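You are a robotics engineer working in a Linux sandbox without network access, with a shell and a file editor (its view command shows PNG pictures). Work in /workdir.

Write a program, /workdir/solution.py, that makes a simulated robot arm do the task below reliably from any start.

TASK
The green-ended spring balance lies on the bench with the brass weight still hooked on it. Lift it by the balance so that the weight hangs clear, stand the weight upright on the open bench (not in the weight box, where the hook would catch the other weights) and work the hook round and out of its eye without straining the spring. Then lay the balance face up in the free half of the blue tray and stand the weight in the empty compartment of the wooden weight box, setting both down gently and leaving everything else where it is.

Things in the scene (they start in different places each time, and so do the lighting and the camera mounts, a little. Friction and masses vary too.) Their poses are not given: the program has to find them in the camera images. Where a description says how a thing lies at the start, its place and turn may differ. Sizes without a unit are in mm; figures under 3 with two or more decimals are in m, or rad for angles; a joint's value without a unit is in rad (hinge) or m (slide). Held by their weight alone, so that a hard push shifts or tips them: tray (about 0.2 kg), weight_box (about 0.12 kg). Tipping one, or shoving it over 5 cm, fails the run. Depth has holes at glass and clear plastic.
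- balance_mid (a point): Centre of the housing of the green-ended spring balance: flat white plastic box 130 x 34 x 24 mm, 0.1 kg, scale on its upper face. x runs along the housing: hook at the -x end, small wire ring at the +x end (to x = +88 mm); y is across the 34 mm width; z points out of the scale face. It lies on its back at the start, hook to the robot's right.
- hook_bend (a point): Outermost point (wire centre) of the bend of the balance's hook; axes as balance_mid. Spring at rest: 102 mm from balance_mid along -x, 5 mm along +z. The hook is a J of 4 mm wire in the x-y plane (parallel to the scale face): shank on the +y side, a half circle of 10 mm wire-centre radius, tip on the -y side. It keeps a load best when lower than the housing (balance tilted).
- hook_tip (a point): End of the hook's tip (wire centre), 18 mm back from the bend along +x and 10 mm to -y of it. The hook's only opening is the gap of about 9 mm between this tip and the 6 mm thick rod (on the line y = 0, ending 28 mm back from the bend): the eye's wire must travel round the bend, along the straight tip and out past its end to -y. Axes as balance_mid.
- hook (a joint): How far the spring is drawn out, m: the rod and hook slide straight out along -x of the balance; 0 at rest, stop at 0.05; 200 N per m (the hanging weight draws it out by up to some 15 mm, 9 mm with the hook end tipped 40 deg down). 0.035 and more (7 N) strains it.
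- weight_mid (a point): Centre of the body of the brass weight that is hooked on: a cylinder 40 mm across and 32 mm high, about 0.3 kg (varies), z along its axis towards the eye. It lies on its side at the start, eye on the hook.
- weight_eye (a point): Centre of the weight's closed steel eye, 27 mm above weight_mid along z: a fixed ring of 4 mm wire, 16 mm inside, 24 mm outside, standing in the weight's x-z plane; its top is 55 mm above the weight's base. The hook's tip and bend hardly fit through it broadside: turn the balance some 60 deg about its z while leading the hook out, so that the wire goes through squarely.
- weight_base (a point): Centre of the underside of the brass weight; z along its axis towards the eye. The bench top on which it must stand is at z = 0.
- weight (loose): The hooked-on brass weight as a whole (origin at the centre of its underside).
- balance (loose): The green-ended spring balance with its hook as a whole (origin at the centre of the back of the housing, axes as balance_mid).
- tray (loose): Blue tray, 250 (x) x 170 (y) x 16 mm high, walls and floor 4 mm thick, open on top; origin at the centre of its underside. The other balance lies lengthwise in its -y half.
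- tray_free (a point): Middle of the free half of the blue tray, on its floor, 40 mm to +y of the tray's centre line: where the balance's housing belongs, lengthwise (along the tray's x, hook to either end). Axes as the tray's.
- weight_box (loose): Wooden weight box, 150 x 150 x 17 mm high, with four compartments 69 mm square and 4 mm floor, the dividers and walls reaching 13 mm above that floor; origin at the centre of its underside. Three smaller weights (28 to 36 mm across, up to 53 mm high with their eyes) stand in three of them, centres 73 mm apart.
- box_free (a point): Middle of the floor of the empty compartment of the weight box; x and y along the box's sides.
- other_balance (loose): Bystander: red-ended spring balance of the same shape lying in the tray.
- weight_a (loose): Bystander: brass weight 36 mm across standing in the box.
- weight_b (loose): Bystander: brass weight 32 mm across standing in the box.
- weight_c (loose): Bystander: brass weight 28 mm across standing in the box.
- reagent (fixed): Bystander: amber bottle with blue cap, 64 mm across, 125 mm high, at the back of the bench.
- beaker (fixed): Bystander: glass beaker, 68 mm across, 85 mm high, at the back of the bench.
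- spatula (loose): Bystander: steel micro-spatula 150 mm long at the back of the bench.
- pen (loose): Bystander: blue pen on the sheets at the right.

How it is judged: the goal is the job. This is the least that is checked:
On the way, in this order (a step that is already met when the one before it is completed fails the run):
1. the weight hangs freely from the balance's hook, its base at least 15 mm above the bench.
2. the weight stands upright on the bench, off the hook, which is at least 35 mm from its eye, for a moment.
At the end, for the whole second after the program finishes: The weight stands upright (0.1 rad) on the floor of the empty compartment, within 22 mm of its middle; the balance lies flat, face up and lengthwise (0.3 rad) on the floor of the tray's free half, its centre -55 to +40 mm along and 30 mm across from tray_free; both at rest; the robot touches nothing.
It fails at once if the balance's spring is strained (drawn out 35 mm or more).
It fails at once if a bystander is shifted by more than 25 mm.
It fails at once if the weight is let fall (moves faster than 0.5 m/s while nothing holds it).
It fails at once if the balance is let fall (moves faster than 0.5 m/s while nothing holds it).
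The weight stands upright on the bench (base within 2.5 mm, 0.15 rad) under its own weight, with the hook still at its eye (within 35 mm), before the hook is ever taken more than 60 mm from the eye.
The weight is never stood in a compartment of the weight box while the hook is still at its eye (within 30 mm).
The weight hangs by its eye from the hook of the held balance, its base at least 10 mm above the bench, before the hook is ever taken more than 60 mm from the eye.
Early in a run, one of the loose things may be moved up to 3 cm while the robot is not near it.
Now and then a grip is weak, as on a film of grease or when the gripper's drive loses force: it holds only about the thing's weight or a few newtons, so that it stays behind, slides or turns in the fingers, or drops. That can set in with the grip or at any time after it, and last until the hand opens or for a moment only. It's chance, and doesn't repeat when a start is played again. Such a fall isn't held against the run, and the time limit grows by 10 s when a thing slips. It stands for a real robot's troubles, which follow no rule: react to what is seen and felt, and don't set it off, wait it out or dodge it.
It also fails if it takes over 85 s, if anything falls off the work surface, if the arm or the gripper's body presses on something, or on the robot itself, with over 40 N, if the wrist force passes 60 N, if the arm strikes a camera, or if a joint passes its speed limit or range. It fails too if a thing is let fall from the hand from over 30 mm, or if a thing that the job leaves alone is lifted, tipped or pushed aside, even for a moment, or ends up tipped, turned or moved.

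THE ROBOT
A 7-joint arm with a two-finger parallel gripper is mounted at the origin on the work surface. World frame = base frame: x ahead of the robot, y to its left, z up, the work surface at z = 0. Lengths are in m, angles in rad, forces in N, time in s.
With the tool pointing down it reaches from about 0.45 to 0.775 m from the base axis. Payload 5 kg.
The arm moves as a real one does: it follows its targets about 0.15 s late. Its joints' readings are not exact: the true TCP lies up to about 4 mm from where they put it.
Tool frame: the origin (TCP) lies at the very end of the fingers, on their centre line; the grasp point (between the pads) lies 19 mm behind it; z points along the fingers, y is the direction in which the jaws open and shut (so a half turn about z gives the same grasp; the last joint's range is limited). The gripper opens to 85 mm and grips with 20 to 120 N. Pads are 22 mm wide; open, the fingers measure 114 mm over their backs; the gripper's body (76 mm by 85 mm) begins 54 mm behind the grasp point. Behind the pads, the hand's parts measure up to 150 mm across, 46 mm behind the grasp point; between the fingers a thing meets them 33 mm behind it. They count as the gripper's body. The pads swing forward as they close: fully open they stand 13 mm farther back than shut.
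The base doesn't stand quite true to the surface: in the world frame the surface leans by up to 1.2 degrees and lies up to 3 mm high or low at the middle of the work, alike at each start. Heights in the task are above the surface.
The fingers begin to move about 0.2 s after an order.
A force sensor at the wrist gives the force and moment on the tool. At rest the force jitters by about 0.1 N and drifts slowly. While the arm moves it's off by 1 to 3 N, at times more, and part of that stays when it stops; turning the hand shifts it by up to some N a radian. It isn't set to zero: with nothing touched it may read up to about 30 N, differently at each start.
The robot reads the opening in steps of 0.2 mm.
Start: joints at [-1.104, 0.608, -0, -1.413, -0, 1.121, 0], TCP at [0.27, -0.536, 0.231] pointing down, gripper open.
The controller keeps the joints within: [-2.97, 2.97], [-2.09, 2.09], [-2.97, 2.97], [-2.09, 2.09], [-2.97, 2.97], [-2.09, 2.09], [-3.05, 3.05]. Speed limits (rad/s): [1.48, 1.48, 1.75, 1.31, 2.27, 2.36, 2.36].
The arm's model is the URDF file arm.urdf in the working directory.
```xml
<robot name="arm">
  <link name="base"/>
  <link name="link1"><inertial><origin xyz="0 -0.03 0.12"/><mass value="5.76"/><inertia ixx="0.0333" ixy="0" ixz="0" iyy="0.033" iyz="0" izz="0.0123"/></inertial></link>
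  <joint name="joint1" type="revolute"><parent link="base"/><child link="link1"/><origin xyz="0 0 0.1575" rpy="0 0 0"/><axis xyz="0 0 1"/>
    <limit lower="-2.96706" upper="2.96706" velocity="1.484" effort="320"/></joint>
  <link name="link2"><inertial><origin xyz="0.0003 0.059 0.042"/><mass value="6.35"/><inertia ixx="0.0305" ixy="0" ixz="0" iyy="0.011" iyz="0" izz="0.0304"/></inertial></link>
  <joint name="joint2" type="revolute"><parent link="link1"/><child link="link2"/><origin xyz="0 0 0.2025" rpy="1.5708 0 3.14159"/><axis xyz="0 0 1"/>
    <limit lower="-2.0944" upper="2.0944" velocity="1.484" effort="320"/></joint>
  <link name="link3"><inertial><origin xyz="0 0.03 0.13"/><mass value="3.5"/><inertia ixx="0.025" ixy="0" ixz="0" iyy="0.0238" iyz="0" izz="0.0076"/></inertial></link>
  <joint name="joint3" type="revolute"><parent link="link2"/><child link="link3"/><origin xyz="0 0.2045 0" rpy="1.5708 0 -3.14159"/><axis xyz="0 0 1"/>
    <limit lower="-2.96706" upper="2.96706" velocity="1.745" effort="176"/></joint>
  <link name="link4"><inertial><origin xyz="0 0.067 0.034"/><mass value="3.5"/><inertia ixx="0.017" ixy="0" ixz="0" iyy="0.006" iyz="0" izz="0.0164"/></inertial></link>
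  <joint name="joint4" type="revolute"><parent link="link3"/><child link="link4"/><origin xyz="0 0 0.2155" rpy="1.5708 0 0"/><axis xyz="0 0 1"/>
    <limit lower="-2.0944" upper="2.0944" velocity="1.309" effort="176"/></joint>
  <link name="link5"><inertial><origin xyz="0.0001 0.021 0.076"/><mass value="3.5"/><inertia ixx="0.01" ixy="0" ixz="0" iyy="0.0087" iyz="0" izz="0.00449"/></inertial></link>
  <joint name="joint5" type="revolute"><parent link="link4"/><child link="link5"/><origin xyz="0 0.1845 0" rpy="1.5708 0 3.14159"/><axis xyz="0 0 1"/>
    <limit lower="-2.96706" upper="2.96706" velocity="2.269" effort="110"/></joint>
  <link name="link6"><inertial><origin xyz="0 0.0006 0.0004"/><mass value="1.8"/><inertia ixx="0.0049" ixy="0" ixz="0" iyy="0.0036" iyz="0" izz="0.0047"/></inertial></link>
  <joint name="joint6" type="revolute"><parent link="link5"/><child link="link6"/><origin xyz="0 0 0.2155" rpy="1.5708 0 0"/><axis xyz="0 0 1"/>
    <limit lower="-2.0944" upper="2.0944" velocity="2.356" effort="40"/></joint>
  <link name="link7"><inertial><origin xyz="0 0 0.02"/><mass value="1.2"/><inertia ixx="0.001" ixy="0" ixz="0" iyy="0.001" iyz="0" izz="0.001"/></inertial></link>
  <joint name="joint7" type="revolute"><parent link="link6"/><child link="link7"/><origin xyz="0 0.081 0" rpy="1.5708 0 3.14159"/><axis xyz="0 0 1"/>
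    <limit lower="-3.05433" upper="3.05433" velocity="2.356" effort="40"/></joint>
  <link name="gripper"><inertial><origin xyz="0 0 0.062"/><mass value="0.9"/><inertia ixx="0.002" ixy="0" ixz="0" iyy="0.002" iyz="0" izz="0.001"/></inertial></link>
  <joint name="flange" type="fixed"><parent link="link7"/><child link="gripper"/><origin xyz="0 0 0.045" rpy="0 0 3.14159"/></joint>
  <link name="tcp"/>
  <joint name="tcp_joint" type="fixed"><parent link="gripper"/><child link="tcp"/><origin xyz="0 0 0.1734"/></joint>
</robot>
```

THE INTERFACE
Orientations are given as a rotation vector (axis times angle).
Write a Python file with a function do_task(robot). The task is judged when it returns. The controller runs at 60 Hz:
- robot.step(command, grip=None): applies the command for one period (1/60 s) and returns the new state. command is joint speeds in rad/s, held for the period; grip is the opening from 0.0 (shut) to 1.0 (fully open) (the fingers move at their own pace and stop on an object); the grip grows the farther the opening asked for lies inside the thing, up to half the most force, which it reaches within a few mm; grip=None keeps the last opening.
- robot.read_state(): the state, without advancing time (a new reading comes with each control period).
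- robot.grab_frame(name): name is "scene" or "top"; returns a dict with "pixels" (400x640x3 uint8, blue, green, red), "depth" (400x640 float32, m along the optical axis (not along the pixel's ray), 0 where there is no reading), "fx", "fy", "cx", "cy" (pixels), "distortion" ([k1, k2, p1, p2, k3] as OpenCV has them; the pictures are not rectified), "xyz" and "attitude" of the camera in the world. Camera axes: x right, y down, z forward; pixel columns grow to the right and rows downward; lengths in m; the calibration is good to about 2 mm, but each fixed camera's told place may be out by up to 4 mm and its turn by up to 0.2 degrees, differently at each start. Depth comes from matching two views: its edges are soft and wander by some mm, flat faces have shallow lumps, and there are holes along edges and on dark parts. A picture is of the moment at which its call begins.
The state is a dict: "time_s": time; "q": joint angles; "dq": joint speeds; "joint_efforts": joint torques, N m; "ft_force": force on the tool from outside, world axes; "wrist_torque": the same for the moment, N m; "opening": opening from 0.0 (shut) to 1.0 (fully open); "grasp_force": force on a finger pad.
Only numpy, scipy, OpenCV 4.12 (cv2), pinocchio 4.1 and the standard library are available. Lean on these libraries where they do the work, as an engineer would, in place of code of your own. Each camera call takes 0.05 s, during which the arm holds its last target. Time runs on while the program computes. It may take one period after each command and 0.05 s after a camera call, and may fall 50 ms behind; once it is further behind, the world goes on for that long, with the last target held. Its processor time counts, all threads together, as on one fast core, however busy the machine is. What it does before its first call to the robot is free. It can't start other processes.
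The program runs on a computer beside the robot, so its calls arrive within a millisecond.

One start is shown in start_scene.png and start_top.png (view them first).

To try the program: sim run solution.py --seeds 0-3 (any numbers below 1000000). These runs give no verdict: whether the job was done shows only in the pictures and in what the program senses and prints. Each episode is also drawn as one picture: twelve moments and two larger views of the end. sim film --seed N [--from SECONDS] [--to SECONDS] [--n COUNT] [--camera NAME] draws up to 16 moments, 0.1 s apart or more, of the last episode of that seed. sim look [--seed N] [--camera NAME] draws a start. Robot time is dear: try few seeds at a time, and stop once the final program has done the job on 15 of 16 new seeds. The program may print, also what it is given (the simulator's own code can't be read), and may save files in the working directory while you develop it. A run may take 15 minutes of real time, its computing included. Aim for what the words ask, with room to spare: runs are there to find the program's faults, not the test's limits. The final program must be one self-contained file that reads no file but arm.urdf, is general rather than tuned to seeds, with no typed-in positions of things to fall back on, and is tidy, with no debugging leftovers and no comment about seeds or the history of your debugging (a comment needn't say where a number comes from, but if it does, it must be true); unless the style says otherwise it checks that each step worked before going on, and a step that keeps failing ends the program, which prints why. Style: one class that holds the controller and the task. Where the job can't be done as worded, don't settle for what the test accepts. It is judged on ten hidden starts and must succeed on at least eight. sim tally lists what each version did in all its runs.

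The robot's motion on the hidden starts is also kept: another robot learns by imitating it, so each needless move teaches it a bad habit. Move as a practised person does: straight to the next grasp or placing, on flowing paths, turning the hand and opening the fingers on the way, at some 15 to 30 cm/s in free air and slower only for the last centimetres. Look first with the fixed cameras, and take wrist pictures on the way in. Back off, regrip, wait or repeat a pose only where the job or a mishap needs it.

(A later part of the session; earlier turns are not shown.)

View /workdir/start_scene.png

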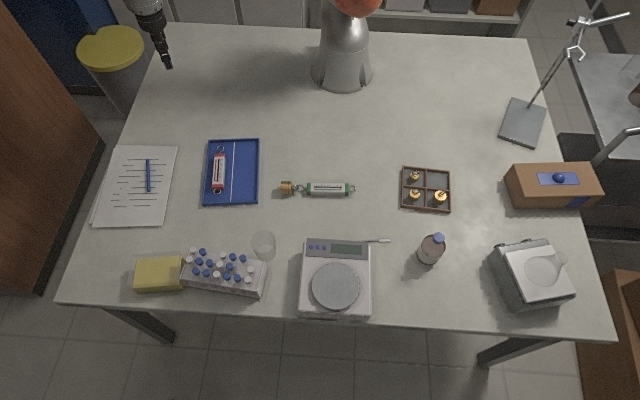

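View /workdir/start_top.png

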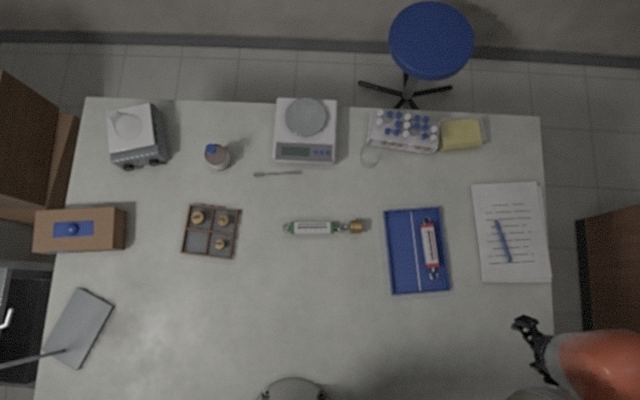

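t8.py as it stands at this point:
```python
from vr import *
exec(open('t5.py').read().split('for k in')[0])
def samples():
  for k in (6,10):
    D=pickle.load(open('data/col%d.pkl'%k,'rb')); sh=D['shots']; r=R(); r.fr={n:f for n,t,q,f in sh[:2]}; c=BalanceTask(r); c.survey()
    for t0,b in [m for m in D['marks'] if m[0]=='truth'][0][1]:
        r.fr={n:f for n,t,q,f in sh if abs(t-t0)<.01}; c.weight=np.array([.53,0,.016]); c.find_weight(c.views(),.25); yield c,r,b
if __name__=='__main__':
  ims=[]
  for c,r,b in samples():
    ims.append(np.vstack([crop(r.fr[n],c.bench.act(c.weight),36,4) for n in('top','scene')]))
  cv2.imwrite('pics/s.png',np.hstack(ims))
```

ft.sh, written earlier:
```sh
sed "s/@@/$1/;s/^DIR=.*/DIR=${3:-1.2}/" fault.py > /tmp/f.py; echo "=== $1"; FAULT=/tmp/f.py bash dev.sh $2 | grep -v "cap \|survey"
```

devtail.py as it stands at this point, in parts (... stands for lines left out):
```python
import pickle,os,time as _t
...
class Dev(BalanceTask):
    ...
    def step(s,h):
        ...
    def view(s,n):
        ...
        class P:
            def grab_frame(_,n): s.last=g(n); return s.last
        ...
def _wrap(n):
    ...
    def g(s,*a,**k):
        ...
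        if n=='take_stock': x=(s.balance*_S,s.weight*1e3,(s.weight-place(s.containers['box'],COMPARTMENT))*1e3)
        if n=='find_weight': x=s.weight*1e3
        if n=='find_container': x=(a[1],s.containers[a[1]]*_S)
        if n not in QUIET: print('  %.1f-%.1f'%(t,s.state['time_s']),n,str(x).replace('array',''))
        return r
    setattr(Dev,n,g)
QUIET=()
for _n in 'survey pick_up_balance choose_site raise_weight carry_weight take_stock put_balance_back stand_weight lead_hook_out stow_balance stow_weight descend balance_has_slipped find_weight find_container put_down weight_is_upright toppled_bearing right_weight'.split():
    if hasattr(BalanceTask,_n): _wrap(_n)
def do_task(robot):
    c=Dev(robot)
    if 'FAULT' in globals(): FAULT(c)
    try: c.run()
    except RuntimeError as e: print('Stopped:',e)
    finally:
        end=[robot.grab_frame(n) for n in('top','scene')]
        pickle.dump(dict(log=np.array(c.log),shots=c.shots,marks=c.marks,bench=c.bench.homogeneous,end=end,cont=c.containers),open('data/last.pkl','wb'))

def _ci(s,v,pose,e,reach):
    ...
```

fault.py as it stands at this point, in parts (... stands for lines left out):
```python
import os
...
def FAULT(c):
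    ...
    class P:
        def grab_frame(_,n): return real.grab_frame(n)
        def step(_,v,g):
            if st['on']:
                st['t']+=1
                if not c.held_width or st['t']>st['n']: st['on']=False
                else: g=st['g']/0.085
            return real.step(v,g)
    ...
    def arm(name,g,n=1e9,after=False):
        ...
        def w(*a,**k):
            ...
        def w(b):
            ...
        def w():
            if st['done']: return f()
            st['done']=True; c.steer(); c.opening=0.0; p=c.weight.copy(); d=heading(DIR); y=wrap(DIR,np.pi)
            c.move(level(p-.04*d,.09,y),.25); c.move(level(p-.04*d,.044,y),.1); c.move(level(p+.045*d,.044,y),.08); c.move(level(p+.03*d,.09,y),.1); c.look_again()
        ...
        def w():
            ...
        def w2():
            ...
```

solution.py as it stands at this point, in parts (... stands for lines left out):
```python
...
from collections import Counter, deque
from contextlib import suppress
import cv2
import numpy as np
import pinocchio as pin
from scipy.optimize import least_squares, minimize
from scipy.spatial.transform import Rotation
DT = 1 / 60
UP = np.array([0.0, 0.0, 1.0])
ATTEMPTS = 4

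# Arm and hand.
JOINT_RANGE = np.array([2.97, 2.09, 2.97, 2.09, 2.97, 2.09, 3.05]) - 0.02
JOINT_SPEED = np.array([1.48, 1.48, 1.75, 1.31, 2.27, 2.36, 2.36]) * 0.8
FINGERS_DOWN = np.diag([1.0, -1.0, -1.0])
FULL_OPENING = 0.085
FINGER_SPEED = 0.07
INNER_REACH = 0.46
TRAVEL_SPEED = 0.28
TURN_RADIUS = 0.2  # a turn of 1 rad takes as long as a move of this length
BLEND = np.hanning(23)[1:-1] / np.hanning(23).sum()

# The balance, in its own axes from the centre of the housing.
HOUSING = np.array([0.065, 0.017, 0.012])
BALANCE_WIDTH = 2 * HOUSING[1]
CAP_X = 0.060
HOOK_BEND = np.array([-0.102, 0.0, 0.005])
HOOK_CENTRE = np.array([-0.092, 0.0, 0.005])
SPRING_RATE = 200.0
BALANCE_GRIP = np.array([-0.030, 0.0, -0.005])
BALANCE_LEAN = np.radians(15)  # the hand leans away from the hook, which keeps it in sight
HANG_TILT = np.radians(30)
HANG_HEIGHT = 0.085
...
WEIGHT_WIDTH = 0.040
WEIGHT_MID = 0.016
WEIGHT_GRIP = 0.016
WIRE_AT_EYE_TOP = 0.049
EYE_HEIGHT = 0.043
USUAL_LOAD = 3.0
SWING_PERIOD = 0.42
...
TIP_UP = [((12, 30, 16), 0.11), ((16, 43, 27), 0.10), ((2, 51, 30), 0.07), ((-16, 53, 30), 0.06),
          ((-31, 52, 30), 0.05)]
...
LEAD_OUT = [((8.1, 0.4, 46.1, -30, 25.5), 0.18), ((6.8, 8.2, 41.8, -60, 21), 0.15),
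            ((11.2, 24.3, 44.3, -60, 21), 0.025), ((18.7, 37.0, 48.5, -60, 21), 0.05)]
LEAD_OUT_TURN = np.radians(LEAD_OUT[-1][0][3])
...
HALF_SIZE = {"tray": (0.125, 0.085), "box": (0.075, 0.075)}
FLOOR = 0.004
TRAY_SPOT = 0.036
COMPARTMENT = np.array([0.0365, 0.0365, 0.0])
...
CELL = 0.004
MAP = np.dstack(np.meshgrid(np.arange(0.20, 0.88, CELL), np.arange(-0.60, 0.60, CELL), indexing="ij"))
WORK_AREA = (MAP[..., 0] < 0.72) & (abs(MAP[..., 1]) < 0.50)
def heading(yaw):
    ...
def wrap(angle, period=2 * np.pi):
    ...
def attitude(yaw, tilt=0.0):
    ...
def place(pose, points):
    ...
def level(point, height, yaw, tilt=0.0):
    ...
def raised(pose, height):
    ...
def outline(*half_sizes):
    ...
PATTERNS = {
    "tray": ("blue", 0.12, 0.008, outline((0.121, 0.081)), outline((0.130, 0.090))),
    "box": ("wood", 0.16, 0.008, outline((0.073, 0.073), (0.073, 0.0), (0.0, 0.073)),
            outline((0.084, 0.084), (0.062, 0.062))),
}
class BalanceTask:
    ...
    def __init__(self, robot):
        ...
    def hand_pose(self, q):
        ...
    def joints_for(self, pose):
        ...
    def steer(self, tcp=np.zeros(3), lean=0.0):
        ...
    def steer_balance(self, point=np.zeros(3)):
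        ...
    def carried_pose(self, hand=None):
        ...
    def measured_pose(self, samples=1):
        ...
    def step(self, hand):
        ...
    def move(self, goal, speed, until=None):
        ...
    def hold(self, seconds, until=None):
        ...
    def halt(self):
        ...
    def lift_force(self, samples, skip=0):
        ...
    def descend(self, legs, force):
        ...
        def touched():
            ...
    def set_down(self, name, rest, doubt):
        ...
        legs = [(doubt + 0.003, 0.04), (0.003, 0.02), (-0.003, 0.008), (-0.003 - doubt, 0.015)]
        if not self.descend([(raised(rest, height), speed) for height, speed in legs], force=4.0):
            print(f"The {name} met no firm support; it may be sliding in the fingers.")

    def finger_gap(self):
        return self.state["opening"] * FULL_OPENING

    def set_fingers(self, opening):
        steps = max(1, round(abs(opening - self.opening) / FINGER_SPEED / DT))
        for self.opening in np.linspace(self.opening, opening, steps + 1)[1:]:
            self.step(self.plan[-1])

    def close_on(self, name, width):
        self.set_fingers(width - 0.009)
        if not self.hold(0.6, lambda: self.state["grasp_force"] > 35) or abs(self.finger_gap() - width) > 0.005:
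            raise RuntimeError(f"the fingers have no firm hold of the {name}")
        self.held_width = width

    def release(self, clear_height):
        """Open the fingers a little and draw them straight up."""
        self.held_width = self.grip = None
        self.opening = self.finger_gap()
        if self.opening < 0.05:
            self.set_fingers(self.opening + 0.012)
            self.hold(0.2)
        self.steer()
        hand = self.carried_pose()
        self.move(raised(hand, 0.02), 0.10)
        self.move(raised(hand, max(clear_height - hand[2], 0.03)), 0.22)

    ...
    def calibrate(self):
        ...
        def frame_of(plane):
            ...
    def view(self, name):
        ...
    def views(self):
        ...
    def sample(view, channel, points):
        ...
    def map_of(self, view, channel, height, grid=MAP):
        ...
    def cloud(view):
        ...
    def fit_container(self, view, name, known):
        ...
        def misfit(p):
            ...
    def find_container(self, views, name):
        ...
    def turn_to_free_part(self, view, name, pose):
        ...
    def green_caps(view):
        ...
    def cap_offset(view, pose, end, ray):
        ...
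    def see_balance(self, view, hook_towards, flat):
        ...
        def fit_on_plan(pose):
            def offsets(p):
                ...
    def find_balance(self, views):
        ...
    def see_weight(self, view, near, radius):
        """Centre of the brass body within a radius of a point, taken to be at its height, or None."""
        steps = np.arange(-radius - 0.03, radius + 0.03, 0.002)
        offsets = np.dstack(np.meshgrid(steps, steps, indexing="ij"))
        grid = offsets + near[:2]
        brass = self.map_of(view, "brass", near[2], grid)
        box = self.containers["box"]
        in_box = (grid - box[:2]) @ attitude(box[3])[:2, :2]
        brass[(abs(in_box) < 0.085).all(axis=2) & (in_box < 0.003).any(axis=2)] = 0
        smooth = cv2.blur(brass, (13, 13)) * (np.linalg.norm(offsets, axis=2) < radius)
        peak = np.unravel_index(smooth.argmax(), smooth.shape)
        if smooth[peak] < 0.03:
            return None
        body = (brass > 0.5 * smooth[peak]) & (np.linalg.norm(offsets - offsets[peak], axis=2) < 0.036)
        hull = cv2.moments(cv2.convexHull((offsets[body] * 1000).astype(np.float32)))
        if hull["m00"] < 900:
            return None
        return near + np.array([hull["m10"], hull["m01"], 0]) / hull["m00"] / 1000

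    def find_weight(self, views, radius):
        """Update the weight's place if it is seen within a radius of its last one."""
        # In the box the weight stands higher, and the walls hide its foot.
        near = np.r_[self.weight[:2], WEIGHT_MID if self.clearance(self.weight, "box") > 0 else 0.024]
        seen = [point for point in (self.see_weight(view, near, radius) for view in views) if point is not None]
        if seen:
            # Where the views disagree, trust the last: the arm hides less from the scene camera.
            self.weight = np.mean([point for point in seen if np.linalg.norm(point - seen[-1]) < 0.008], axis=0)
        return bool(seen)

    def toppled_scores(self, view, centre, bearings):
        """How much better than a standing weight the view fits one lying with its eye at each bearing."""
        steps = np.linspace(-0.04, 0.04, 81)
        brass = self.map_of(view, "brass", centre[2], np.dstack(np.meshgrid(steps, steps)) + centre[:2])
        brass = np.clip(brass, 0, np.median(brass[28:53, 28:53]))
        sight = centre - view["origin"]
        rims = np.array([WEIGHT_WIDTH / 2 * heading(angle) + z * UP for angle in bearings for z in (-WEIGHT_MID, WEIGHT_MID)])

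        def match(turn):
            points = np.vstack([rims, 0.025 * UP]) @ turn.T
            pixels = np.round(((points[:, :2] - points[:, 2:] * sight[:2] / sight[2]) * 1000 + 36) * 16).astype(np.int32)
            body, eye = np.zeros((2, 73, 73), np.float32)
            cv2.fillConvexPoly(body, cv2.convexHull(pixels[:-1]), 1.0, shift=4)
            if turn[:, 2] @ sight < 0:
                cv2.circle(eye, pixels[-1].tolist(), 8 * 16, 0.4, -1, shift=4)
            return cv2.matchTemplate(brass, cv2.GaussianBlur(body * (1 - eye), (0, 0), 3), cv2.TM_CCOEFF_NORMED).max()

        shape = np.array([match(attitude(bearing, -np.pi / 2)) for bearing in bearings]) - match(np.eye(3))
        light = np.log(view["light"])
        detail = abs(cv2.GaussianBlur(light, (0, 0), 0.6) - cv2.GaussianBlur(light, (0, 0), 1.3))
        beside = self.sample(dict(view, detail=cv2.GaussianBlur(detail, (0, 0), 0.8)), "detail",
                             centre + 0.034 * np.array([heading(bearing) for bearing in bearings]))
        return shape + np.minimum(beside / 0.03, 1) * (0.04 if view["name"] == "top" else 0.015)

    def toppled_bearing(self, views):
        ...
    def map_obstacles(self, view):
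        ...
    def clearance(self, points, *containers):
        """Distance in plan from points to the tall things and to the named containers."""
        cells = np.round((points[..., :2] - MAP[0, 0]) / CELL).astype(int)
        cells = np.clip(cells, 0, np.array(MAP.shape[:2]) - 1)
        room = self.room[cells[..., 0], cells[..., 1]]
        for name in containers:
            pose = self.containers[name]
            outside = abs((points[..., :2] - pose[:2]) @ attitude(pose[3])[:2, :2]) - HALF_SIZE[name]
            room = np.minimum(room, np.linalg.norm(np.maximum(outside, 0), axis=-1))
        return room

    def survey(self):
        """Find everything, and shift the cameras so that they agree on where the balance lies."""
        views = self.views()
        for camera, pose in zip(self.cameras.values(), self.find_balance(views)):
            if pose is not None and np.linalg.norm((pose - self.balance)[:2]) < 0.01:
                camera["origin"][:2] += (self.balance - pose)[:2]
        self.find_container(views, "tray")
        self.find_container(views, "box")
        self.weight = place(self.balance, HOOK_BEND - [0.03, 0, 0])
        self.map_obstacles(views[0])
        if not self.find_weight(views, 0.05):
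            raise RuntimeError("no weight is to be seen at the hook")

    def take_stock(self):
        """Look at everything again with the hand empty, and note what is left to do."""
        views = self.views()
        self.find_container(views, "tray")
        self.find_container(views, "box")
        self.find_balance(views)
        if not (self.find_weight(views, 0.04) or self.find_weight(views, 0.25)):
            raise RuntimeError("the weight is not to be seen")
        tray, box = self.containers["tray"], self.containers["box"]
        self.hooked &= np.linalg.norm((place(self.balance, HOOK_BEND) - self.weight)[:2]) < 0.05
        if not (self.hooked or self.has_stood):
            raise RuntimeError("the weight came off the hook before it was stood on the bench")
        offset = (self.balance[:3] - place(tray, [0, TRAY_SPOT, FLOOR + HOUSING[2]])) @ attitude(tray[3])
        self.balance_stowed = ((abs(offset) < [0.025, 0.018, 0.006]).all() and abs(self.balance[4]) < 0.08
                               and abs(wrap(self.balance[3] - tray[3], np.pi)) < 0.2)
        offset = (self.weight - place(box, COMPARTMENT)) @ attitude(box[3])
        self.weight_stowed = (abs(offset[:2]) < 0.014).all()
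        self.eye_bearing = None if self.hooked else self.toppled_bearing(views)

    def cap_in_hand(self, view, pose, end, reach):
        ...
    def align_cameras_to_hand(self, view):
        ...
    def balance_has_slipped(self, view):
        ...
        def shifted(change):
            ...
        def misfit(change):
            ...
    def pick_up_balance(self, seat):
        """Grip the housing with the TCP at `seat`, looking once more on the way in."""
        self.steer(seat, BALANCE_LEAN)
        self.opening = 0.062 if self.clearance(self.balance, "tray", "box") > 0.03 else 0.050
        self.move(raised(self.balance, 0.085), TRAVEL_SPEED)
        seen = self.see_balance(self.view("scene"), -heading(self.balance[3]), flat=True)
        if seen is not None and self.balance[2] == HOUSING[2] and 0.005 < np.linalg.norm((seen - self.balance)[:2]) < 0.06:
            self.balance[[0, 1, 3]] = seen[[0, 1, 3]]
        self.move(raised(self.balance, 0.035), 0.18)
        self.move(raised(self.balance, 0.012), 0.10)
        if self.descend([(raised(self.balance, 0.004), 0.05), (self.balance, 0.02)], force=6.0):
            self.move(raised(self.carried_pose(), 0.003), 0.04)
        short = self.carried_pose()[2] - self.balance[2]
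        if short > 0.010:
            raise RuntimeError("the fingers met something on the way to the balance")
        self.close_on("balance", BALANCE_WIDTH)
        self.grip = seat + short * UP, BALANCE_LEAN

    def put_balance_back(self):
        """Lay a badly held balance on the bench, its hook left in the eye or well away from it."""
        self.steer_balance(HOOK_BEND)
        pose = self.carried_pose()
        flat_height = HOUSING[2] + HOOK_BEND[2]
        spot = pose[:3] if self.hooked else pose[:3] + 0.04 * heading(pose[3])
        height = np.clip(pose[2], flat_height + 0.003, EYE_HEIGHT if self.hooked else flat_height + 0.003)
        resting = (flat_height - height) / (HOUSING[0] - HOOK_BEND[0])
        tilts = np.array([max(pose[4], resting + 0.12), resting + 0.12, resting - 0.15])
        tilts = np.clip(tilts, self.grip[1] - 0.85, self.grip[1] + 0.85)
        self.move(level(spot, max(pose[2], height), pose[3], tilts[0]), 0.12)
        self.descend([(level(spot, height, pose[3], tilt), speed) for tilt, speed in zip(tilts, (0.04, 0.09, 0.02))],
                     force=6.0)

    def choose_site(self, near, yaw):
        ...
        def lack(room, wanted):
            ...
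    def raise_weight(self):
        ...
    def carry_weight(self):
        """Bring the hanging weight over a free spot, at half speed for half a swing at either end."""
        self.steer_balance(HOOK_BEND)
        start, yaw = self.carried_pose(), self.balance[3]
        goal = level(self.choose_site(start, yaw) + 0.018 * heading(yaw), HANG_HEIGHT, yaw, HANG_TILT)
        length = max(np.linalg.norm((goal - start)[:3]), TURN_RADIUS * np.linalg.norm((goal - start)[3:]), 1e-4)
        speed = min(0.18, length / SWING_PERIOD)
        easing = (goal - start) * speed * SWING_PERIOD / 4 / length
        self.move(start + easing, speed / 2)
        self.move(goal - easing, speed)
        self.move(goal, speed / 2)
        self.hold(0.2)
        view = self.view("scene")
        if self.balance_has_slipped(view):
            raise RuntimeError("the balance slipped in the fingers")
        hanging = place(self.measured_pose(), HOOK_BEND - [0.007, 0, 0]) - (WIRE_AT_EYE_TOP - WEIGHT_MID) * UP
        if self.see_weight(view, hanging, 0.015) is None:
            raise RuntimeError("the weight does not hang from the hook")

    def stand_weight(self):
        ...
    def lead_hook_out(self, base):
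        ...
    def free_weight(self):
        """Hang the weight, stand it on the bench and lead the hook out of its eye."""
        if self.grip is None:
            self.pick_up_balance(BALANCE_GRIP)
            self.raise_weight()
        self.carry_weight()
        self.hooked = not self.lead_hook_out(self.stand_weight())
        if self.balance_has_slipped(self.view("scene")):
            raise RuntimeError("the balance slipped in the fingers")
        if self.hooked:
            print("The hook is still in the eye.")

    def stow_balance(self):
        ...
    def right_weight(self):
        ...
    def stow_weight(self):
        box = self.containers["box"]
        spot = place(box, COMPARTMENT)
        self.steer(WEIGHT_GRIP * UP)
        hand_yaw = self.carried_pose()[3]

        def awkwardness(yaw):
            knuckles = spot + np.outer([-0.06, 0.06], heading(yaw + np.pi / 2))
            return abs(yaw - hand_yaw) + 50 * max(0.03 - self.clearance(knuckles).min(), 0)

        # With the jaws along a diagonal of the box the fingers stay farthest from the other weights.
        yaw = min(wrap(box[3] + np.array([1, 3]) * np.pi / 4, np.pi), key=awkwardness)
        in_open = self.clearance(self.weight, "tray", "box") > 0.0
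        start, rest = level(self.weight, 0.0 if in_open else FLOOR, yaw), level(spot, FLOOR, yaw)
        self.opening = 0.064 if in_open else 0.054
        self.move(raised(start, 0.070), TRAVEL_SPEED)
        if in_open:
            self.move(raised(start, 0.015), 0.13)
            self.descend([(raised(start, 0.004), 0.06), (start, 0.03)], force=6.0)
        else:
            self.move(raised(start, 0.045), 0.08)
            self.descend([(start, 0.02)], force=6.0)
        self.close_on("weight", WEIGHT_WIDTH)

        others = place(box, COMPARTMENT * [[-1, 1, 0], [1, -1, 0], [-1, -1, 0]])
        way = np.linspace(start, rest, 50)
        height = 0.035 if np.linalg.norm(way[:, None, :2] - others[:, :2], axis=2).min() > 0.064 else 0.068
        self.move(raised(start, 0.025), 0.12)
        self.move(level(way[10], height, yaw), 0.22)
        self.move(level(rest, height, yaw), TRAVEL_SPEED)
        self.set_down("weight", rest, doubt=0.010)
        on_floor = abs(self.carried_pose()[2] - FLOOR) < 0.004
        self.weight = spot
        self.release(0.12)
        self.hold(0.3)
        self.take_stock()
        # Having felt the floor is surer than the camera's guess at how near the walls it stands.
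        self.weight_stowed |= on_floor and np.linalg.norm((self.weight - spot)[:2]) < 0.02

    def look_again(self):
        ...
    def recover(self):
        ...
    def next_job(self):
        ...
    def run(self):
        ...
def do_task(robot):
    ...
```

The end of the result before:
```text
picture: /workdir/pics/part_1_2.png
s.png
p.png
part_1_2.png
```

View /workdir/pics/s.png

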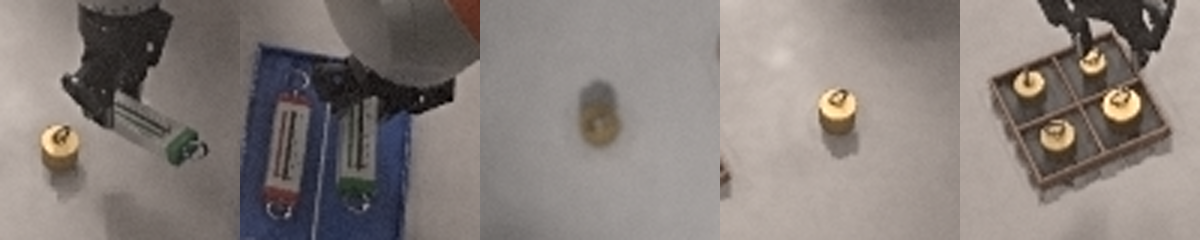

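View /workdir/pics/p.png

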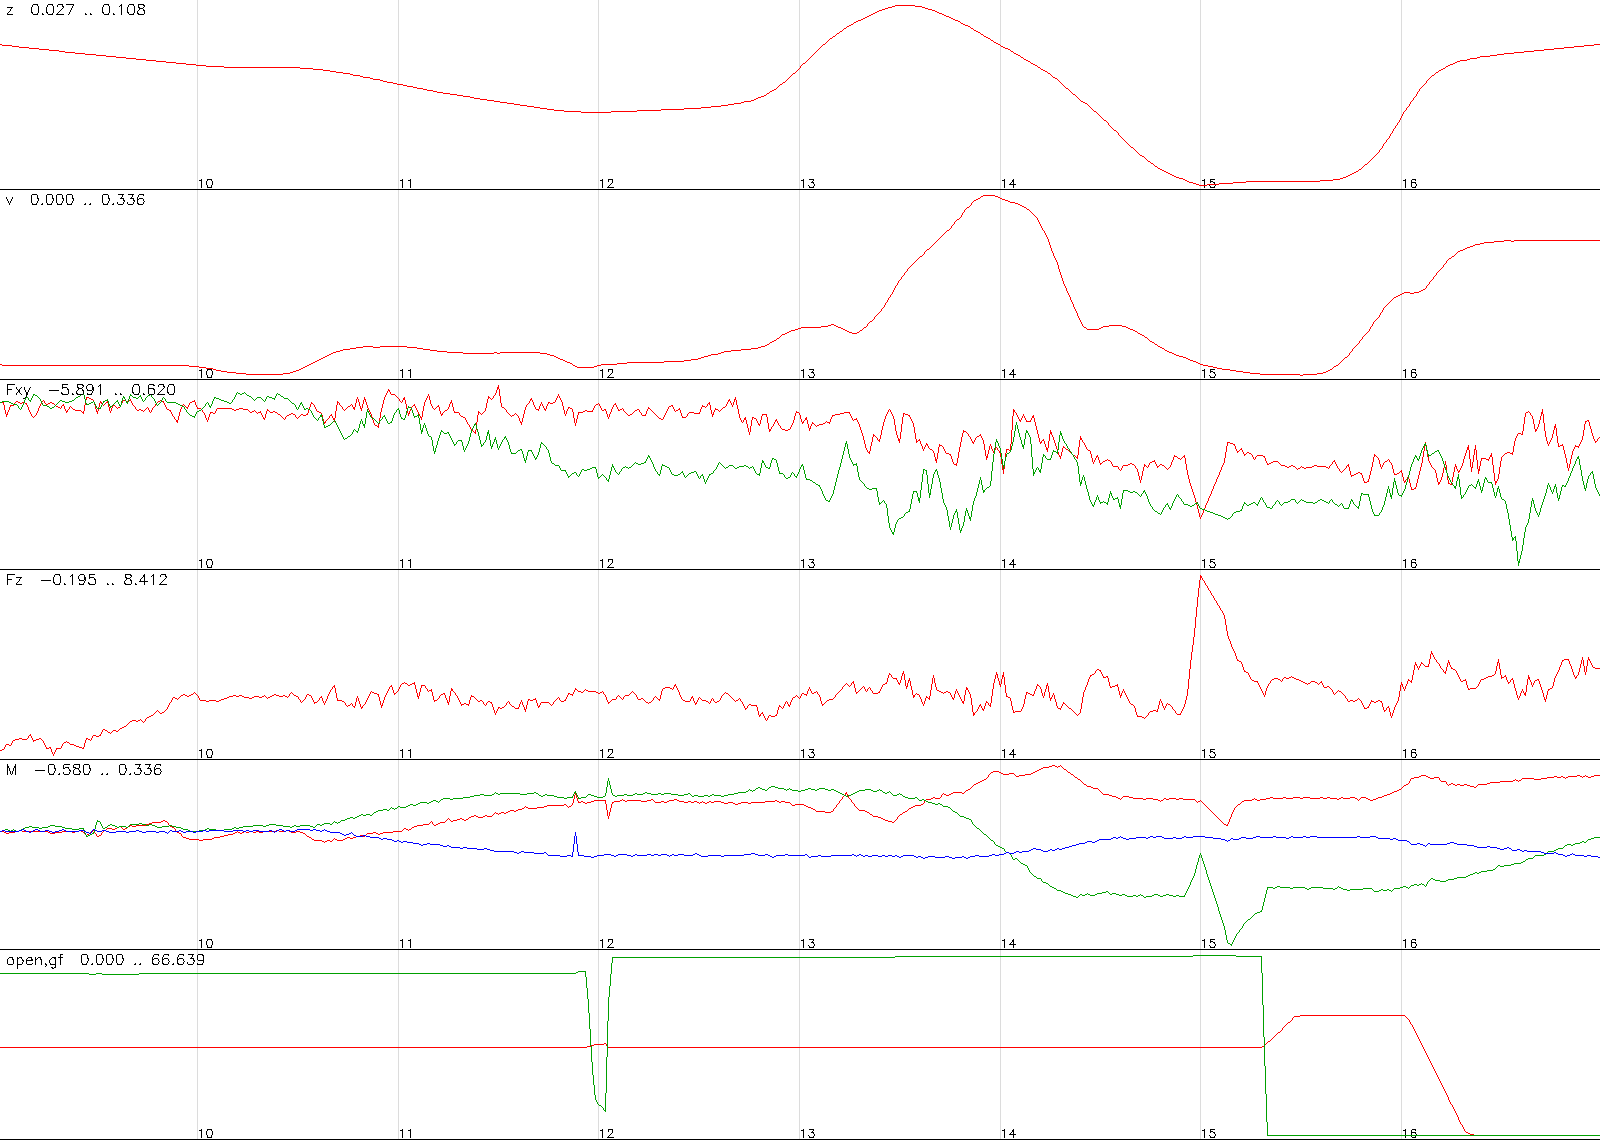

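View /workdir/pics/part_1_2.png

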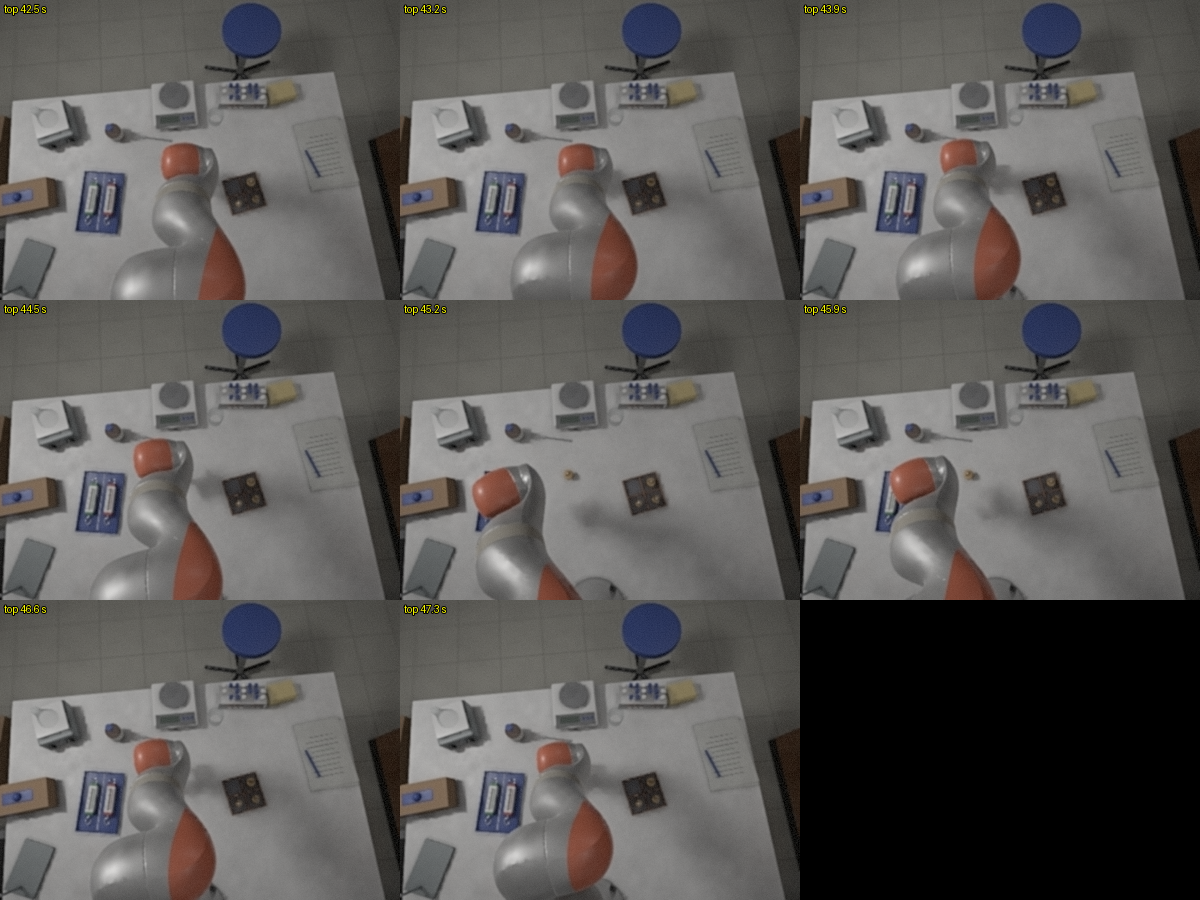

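```bash
cd /workdir; cat > t11.py <<'E'
from t8 import *
rows=[]
for k in (1,2,3,4,5,8,9,11,12,13):
    D=pickle.load(open('data/r%s.pkl'%k,'rb')); sh=D['shots']; r=R(); r.fr={n:f for n,t,q,f in sh[:2]}; c=BalanceTask(r); c.survey()
    r.fr=dict(zip(('top','scene'),D['end'])); sp=place(c.containers['box'],COMPARTMENT)+.024*UP
    print(k,[None if w is None else ((w-sp)*1e3).round(1) for w in (c.see_weight(v,sp,.04) for v in c.views())])
    g=np.dstack(np.meshgrid(*[np.arange(-.07,.07,.00075)]*2,indexing='ij'))+sp[:2]; col=[]
    for v in c.views():
        v['p']=r.fr[v['name']]['pixels']
        col+=[np.dstack([c.map_of(dict(v,p=v['p'][...,i].copy()),'p',.024,g) for i in range(3)]),cv2.applyColorMap((c.map_of(v,'brass',.024,g)/.15*255).clip(0,255).astype('u1'),2)]
    rows.append(np.vstack(col))
cv2.imwrite('pics/s.png',np.hstack(rows))
E
python3 t11.py
```

View /workdir/pics/s.png

```text
1 [array([1. , 0.6, 0. ]), array([ 0.3, -2.5,  0. ])]
2 [None, array([0.3, 5.4, 0. ])]
3 [array([ 1.9, -6.8,  0. ]), array([ 1.6, -7.8,  0. ])]
4 [None, array([-6.5,  0.3,  0. ])]
5 [None, array([ 3.4, -2.4,  0. ])]
8 [None, array([-4.4, -2.5,  0. ])]
9 [array([-0.8, -2.3,  0. ]), array([ 3.3, -3.1,  0. ])]
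11 [None, array([15.4,  2.5,  0. ])]
12 [array([ 1.7, -5.8,  0. ]), array([ 0.3, -0.5,  0. ])]
13 [array([ 1.7, -4.9,  0. ]), array([-3.1, -0.8,  0. ])]
```

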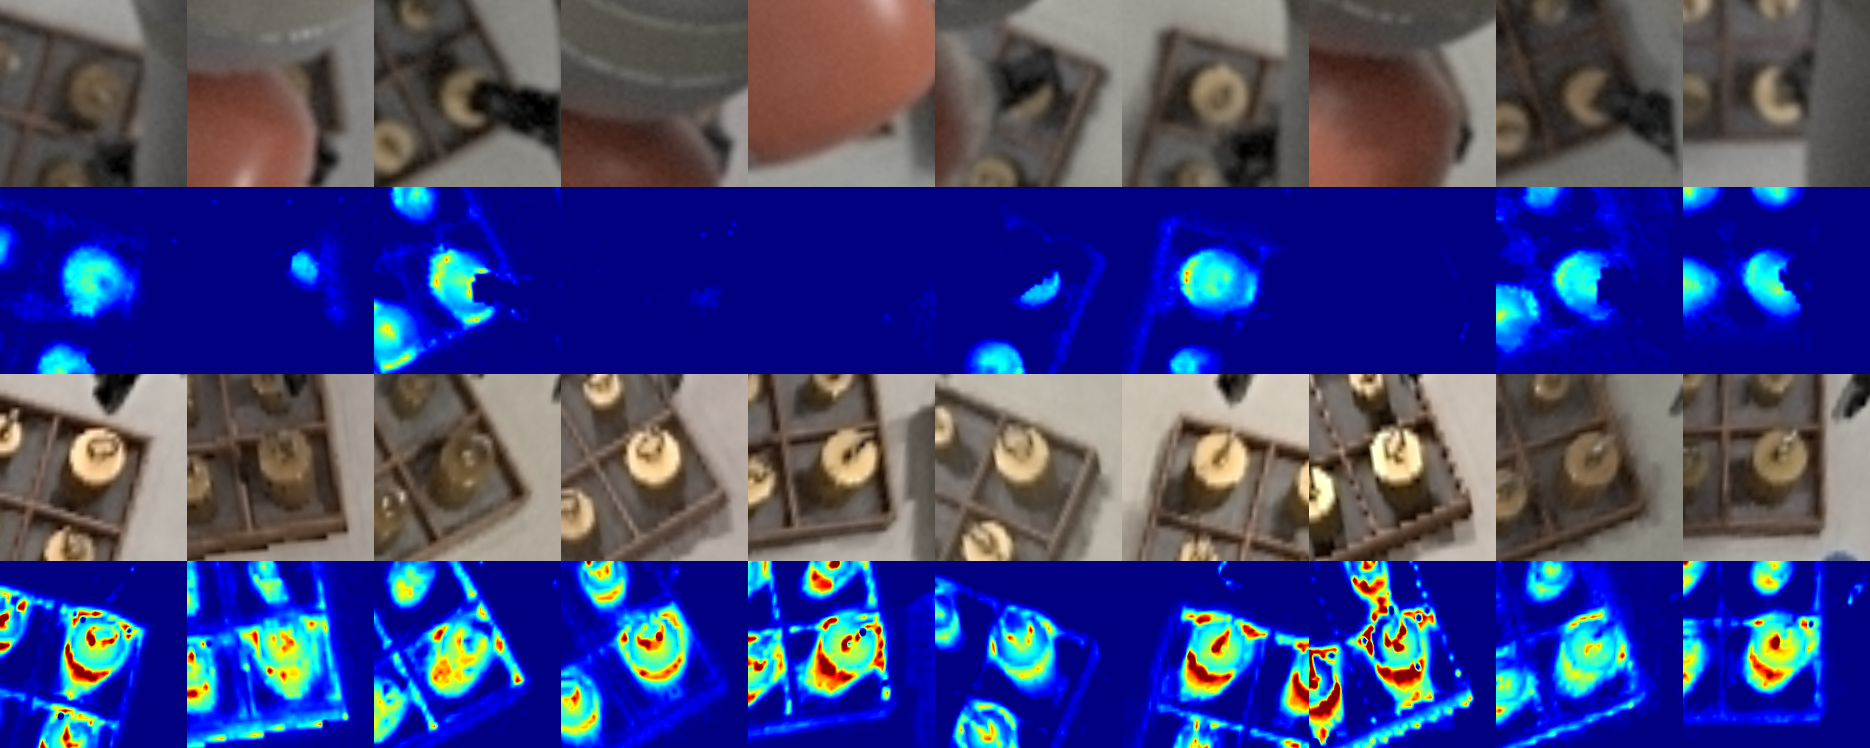

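```bash
cd /workdir; python3 - <<'E'
exec(open('ed.py').read())
between('''        box = self.containers["box"]
        in_box''','''        smooth = cv2.blur''','''        brass[self.clearance_from("box", grid) < 0.008] = 0
''')
between('''        # In the box the weight stands higher''','''        seen = [point for''','''        near = np.r_[self.weight[:2], WEIGHT_MID]
''')
rep('''    def toppled_scores(''','''    def find_weight_in_box(self, view):
        """Update the weight's place if its top shows in the free compartment; by depth, as wood is like brass."""
        points = self.cloud(view)
        points = points[abs(points[:, 2] - 0.044) < 0.015]
        points = points[np.linalg.norm((points - place(self.containers["box"], COMPARTMENT))[:, :2], axis=1) < 0.045]
        if len(points) < 35:
            return False
        self.weight = np.r_[np.median(points[:, :2], axis=0), FLOOR + WEIGHT_MID]
        return True

    def toppled_scores(''')
between('''        room = self.room[cells''','''    def survey''','''        tall = self.room[cells[..., 0], cells[..., 1]]
        return np.min([tall, *(self.clearance_from(name, points) for name in containers)], axis=0)

    def clearance_from(self, name, points):
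        pose = self.containers[name]
        outside = abs((points[..., :2] - pose[:2]) @ attitude(pose[3])[:2, :2]) - HALF_SIZE[name]
        return np.linalg.norm(np.maximum(outside, 0), axis=-1)

''')
rep('''        if not (self.find_weight(views, 0.04) or self.find_weight(views, 0.25)):''','''        if not (self.find_weight_in_box(views[-1]) or self.find_weight(views, 0.04) or self.find_weight(views, 0.30)):''')
rep('self.hooked &= np.linalg','self.hooked = np.linalg')
rep('- self.weight)[:2]) < 0.05','- self.weight)[:2]) < 0.045')
rep('self.weight_stowed = (abs(offset[:2]) < 0.014).all()','self.weight_stowed = (abs(offset[:2]) < 0.015).all()')
rep('''self.weight_stowed |= on_floor and np.linalg.norm((self.weight - spot)[:2]) < 0.02''','''self.weight_stowed |= on_floor and np.linalg.norm((self.weight - spot)[:2]) < 0.03''')
rep('''        spot = pose[:3] if self.hooked else pose[:3] + 0.04 * heading(pose[3])
''','''        spot = pose[:3] if self.hooked else self.weight + 0.085 * heading(pose[3] + np.pi / 2)
''')
rep('''        if self.see_weight(view, hanging, 0.015) is None:
            raise RuntimeError("the weight does not hang from the hook")
''','''        if self.see_weight(view, hanging, 0.015) is not None:
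            return True
        if self.has_stood and self.find_weight([view], 0.05):
            return False
        raise RuntimeError("the weight does not hang from the hook")
''')
rep('''        """Bring the hanging weight over a free spot, at half speed for half a swing at either end."""
''','''        """Bring the hanging weight over a free spot. False if it turns out to be off the hook already.

        Half speed for half a swing at either end keeps it from swinging.
        """
''')
rep('''        self.carry_weight()
        self.hooked = not self.lead_hook_out(self.stand_weight())
''','''        self.hooked = self.carry_weight() and not self.lead_hook_out(self.stand_weight())
''')
between('''    def set_fingers(''','''    def close_on''','''    def set_fingers(self, opening):
        """Move the fingers gently. The pads swing forward as they close, so give way if they press."""
        free = self.lift_force(1)
        steps = max(1, round(abs(opening - self.opening) / FINGER_SPEED / DT))
        for self.opening in np.r_[np.linspace(self.opening, opening, steps + 1)[1:], np.full(12, opening)]:
            if self.lift_force(1) - free > 25:
                self.plan.extend([raised(self.plan[-1], 0.001)] * len(BLEND))
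            self.step(self.plan[-1])
            if self.state["grasp_force"] > FIRM_GRIP and self.opening == opening:
                break

''')
rep('''        if not self.hold(0.6, lambda: self.state["grasp_force"] > 35) or abs''','''        if self.state["grasp_force"] < FIRM_GRIP or abs''')
rep('''            self.set_fingers(self.opening + 0.012)
            self.hold(0.2)
''','''            self.set_fingers(self.opening + 0.012)
''')
rep('''            if self.state["grasp_force"] > FIRM_GRIP and self.opening == opening:
                break
''','''            if self.opening == opening and closing and self.state["grasp_force"] > FIRM_GRIP:
                break
''')
rep('''        free = self.lift_force(1)
''','''        free, closing = self.lift_force(1), opening < self.opening
''')
rep('np.full(12, opening)]','np.full(24 if closing else 12, opening)]')
rep('FINGER_SPEED = 0.07\n','FINGER_SPEED = 0.07\nFIRM_GRIP = 35.0\n')
rep('''        self.close_on("balance", BALANCE_WIDTH)
        self.grip = seat + short * UP, BALANCE_LEAN
''','''        self.close_on("balance", BALANCE_WIDTH)
        self.grip = seat + (self.carried_pose()[2] - self.balance[2]) * UP, BALANCE_LEAN
''')
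rep('''        short = self.carried_pose()[2] - self.balance[2]
        if short > 0.010:''','''        if self.carried_pose()[2] - self.balance[2] > 0.010:''')
save()
s=open('t11.py').read()
s=s.replace("    print(k,[None","    print(k,c.find_weight_in_box(c.view('scene')),(c.weight-sp)*1e3);fr=r.fr;r.fr={n:f for n,t,q,f in sh[:2]};print('   empty',c.find_weight_in_box(c.view('scene')));continue\n    print(k,[None").replace("cv2.imwrite","#")
open('t11.py','w').write(s)
s=open('devtail.py').read()
s=s.replace("""        end=[robot.grab_frame(n) for n in('top','scene')]
""","""        end=[f for n,t,q,f in c.shots[-2:]]
""").replace("find_weight find_container","find_weight find_container").replace("cont=c.containers),open('data/last.pkl','wb'))","cont=c.containers),open('data/last.pkl','wb'))")
open('devtail.py','w').write(s)
s=open('fault.py').read()
s=s.replace("else: g=st['g']/0.085","else: g=st['g']/0.085 if st['g']>0.036 else st['g']/0.085 if c.state['grasp_force']>0.05 or st['t']<20 or not st.setdefault('z',[]).append(1) and len(st['z'])<25 else g")
s=s.replace("c.move(level(p-.04*d,.09,y),.25); c.move(level(p-.04*d,.044,y),.1); c.move(level(p+.045*d,.044,y),.08); c.move(level(p+.03*d,.09,y),.1); c.look_again()",
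"c.opening=.066; c.steer(np.zeros(3),-np.radians(35)); up=level(p,.016,np.pi/2); c.move(raised(up,.07),.28); c.move(up,.08); c.hold(.3); c.close_on('w',.04); c.move(raised(up,.03),.1); ly=level(p,.02,np.pi/2,-np.pi/2*.85); c.move(raised(ly,.02),.2); c.set_down('w',raised(ly,.002),.004); c.release(.08); c.steer(); c.opening=.07; g=level(p,.012,np.pi/2 if DIR>0 else -np.pi/2); c.move(raised(g,.06),.28); c.move(g,.1); c.hold(.3); c.close_on('w',.04); g2=level(p,.012,g[3]-np.pi/2+wrap(DIR-0.0)*1.0 if DIR>0 else g[3]+wrap(DIR-np.pi/2)); c.move(raised(g,.015),.1); c.move(raised(g2,.015),.25); c.set_down('w',g2,.001); c.release(.06); c.look_again()")
open('fault.py','w').write(s)
E
python3 t11.py | paste - -; bash ft.sh topple 2 0.3; bash ft.sh topple 4 -2.6; bash ft.sh lead 7; bash ft.sh lift 9; bash ft.sh hangdrop 12
```

```text
1 True [-3.7 -2.6 -4. ]	   empty False
2 True [ 1.4  3.1 -4. ]	   empty False
3 True [ 2.1 -7.2 -4. ]	   empty False
4 True [ 0.1  0.  -4. ]	   empty False
5 True [ 0.3 -1.7 -4. ]	   empty False
8 True [ 1.4  1.4 -4. ]	   empty False
9 True [ 6.8 -3.7 -4. ]	   empty False
11 True [ 2.2 -0.6 -4. ]	   empty False
12 True [ 5.9 -5.1 -4. ]	   empty False
13 True [ 1.3 -5.5 -4. ]	   empty False
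=== topple
seed 2: ran (46.33 s, 0.42 s of it while the program computed)
  peaks (forces smoothed over 0.04 s; joint_speed as a share of its limit): {'wrist_N': 16.17, 'joint_speed': 0.8}
      3.8-4.5 descend (False, ([651.7, 115.2,  12. ,  81.6,   0. ]))
      8.4-10.7 stand_weight [528.1 -15.2   0.7  81.6   0. ]
      10.7-13.6 lead_hook_out True
      15.2-16.4 descend (True, ([469.3, 390.1,  16.3,  -9.5,  -0. ]))
      22.3-23.3 descend (True, ([529. , -14.8,  22.8,  90. , -76.5]))
      27.3-28.2 descend (True, ([529. , -14.9,  12.8,  17.2,  -0. ]))
      29.9-29.9 toppled_bearing 0.3490658503988659
      29.9-29.9 take_stock (([466.7, 392.5,  12. ,  -9.3,   0. ]), ([529.8, -13.3,  16. ]), ([ 71.6, 192.1,  16. ]))
      31.2-32.0 descend (False, ([529.8, -13.3,  20. ,  20. , -90. ]))
      35.4-36.9 descend (True, ([529.8, -13.2,  15.8, -91.4,  -0. ]))
      38.7-38.7 toppled_bearing None
      38.7-38.7 take_stock (([469.1, 391.1,  15.2,  -9.3,  -0.6]), ([530.2, -11.7,  16. ]), ([ 72. , 193.6,  16. ]))
      29.9-38.7 right_weight None
      40.0-40.7 descend (False, ([530.2, -11.7,   0. , -35. ,   0. ]))
      42.4-43.6 descend (True, ([ 458.2, -205.2,    5.1,  -35. ,   -0. ]))
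      44.9-44.9 toppled_bearing None
      44.9-44.9 take_stock (([467.5, 392.2,  12. ,  -8.1,   0. ]), ([ 460.3, -204.1,   20. ]), ([-3.2,  0.1, 20. ]))
    Done: the balance lies in the tray and the weight stands in the box.
seed 2 drawn, picture: /workdir/pics/film_38_2.png
=== topple
seed 4: ran (46.49 s, 0.42 s of it while the program computed)
  peaks (forces smoothed over 0.04 s; joint_speed as a share of its limit): {'wrist_N': 20.07, 'joint_speed': 0.8}
      3.5-4.3 descend (False, ([401. , 132.9,  12. , 108.7,   0. ]))
      8.0-10.3 stand_weight [495.7   8.5   0.6 108.7   0. ]
      10.3-13.2 lead_hook_out True
      14.4-15.5 descend (True, ([547.4, 329.3,  17.7,  -9.3,  -0. ]))
      21.2-22.1 descend (True, ([494.6,   8.6,  24.3,  90. , -76.5]))
      28.5-29.4 descend (True, ([494.6,   8.5,  12.8,  31. ,  -0. ]))
      31.1-31.1 toppled_bearing 3.6651914291880923
      31.1-31.1 take_stock (([547.2, 326.8,  15.8, -11.5,  -0.5]), ([488.7,   4.9,  16. ]), ([-34.1, 186.4,  16. ]))
      32.4-33.1 descend (False, ([488.7,   4.9,  20. ,  30. ,  90. ]))
      36.0-37.3 descend (True, ([488.7,   4.9,  17.2,  90.6,   0. ]))
      39.1-39.1 toppled_bearing None
      39.1-39.1 take_stock (([544.8, 328.1,  12. , -11.7,   0. ]), ([488.9,  -3.9,  16. ]), ([-34.2, 177.5,  16. ]))
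      31.1-39.1 right_weight None
      40.3-41.0 descend (False, ([488.9,  -3.9,   0. ,  76.8,   0. ]))
      42.6-43.8 descend (True, ([ 523. , -181.3,    5.4,   76.8,    0. ]))
      45.0-45.0 toppled_bearing None
      45.0-45.0 take_stock (([547.9, 328.7,  12. , -10.8,   0. ]), ([ 523.3, -180.3,   20. ]), ([-1. ,  1.4, 20. ]))
    Done: the balance lies in the tray and the weight stands in the box.
seed 4 drawn, picture: /workdir/pics/film_39_4.png
=== lead
seed 7: ran (35.23 s, 0.29 s of it while the program computed)
  peaks (forces smoothed over 0.04 s; joint_speed as a share of its limit): {'wrist_N': 14.09, 'joint_speed': 0.5}
      3.0-3.8 descend (False, ([551.5, -71.5,  12. ,  90.8,   0. ]))
      7.5-9.8 stand_weight [ 543.9 -185.2   -0.4   90.8    0. ]
      FAULT lead
      9.8-10.8 lead_hook_out !! the load has left the fingers
    Mishap: the load has left the fingers.
      12.6-12.6 take_stock (([540.6, -83.2,  19.3,  91.9,  -5.1]), ([ 546.3, -185.1,   16. ]), ([  93. , -447.9,   16. ]))
      14.0-14.7 descend (False, ([540.6, -83.2,  19.3,  91.9,  -5.1]))
      18.0-20.6 stand_weight [ 544.1 -189.7   -3.1   91.9    0. ]
      20.6-23.5 lead_hook_out True
      24.6-25.8 descend (True, ([ 466.7, -303.2,   17.4,   -5.9,   -0. ]))
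      27.6-28.2 descend (False, ([ 545. , -191.5,    0. ,   13.6,    0. ]))
      31.2-32.5 descend (True, ([454.8, 263.3,   4.9,  13.6,  -0. ]))
      33.8-33.8 toppled_bearing None
      33.8-33.8 take_stock (([ 468.6, -305.3,   13.8,   -4.4,    1.4]), ([457.1, 260.9,  20. ]), ([ 0.6, -4.4, 20. ]))
    Done: the balance lies in the tray and the weight stands in the box.
seed 7 drawn, picture: /workdir/pics/film_40_7.png
=== lift
seed 9: ran (30.39 s, 0.34 s of it while the program computed)
  peaks (forces smoothed over 0.04 s; joint_speed as a share of its limit): {'wrist_N': 15.63, 'joint_speed': 0.73}
      3.5-4.3 descend (False, ([467.4, 113. ,  12. , 137.9,   0. ]))
      FAULT lift
      4.9-6.2 raise_weight !! the load has left the fingers
    Mishap: the load has left the fingers.
      7.8-7.8 take_stock (([465.2, 111.5,  12. , 137.7,   0. ]), ([562.7,  24.3,  16. ]), ([  28.5, -310.9,   16. ]))
      9.1-9.8 descend (False, ([465.2, 111.5,  12. , 137.7,   0. ]))
      13.5-15.6 stand_weight [566.6  25.2   1.3 137.7   0. ]
      15.6-18.5 lead_hook_out True
      20.2-21.3 descend (True, ([ 621. , -273.1,   17.5,    6.2,   -0. ]))
      23.6-24.3 descend (False, ([566. ,  23.3,   0. ,  30.3,   0. ]))
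      26.4-27.7 descend (True, ([533.9, 335.2,   4.9,  30.3,  -0. ]))
      28.9-28.9 toppled_bearing None
      28.9-28.9 take_stock (([ 618.5, -273.8,   13.7,    4.9,   -0.9]), ([539.9, 332.2,  20. ]), ([ 6. , -2.8, 20. ]))
    Done: the balance lies in the tray and the weight stands in the box.
seed 9 drawn, picture: /workdir/pics/film_41_9.png
=== hangdrop
seed 12: ran (38.02 s, 0.45 s of it while the program computed)
  peaks (forces smoothed over 0.04 s; joint_speed as a share of its limit): {'wrist_N': 14.18, 'joint_speed': 0.61}
      3.7-4.4 descend (False, ([475.1, 149.7,  12. , 128.2,   0. ]))
      FAULT hangdrop
      7.3-8.0 carry_weight !! the load has left the fingers
    Mishap: the load has left the fingers.
      9.6-9.6 take_stock (([519.1, 126. ,  19. , 115.6,  -7. ]), ([564.9,  35.2,  16. ]), ([   9.8, -361.7,   16. ]))
      11.0-11.8 descend (False, ([519.1, 126. ,  19. , 115.6,  -7. ]))
      15.1-17.3 stand_weight [567.3  33.2   1.  115.6   0. ]
      17.3-20.2 lead_hook_out True
      22.1-23.3 descend (True, ([ 575.2, -332.7,   16.4,   -6.9,   -0. ]))
      25.9-26.5 descend (False, ([568.2,  29.3,   0. , -24.3,   0. ]))
      24.1-27.6 stow_weight !! the load has left the fingers
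    Mishap: the load has left the fingers.
      29.3-29.3 toppled_bearing None
      29.3-29.3 take_stock (([ 572.5, -334.1,   14.2,   -7.5,   -0.8]), ([572.4,  40.2,  16. ]), ([  19. , -356.5,   16. ]))
      30.8-31.5 descend (False, ([572.4,  40.2,   0. , -24. ,   0. ]))
      34.1-35.3 descend (True, ([553.3, 396.5,   5.3, -24. ,  -0. ]))
      36.5-36.5 toppled_bearing None
      36.5-36.5 take_stock (([ 573.5, -333.7,   15.8,   -7.9,   -1.7]), ([559., 389.,  20.]), ([ 6.9, -9. , 20. ]))
    Done: the balance lies in the tray and the weight stands in the box.
seed 12 drawn, picture: /workdir/pics/film_42_12.png
```

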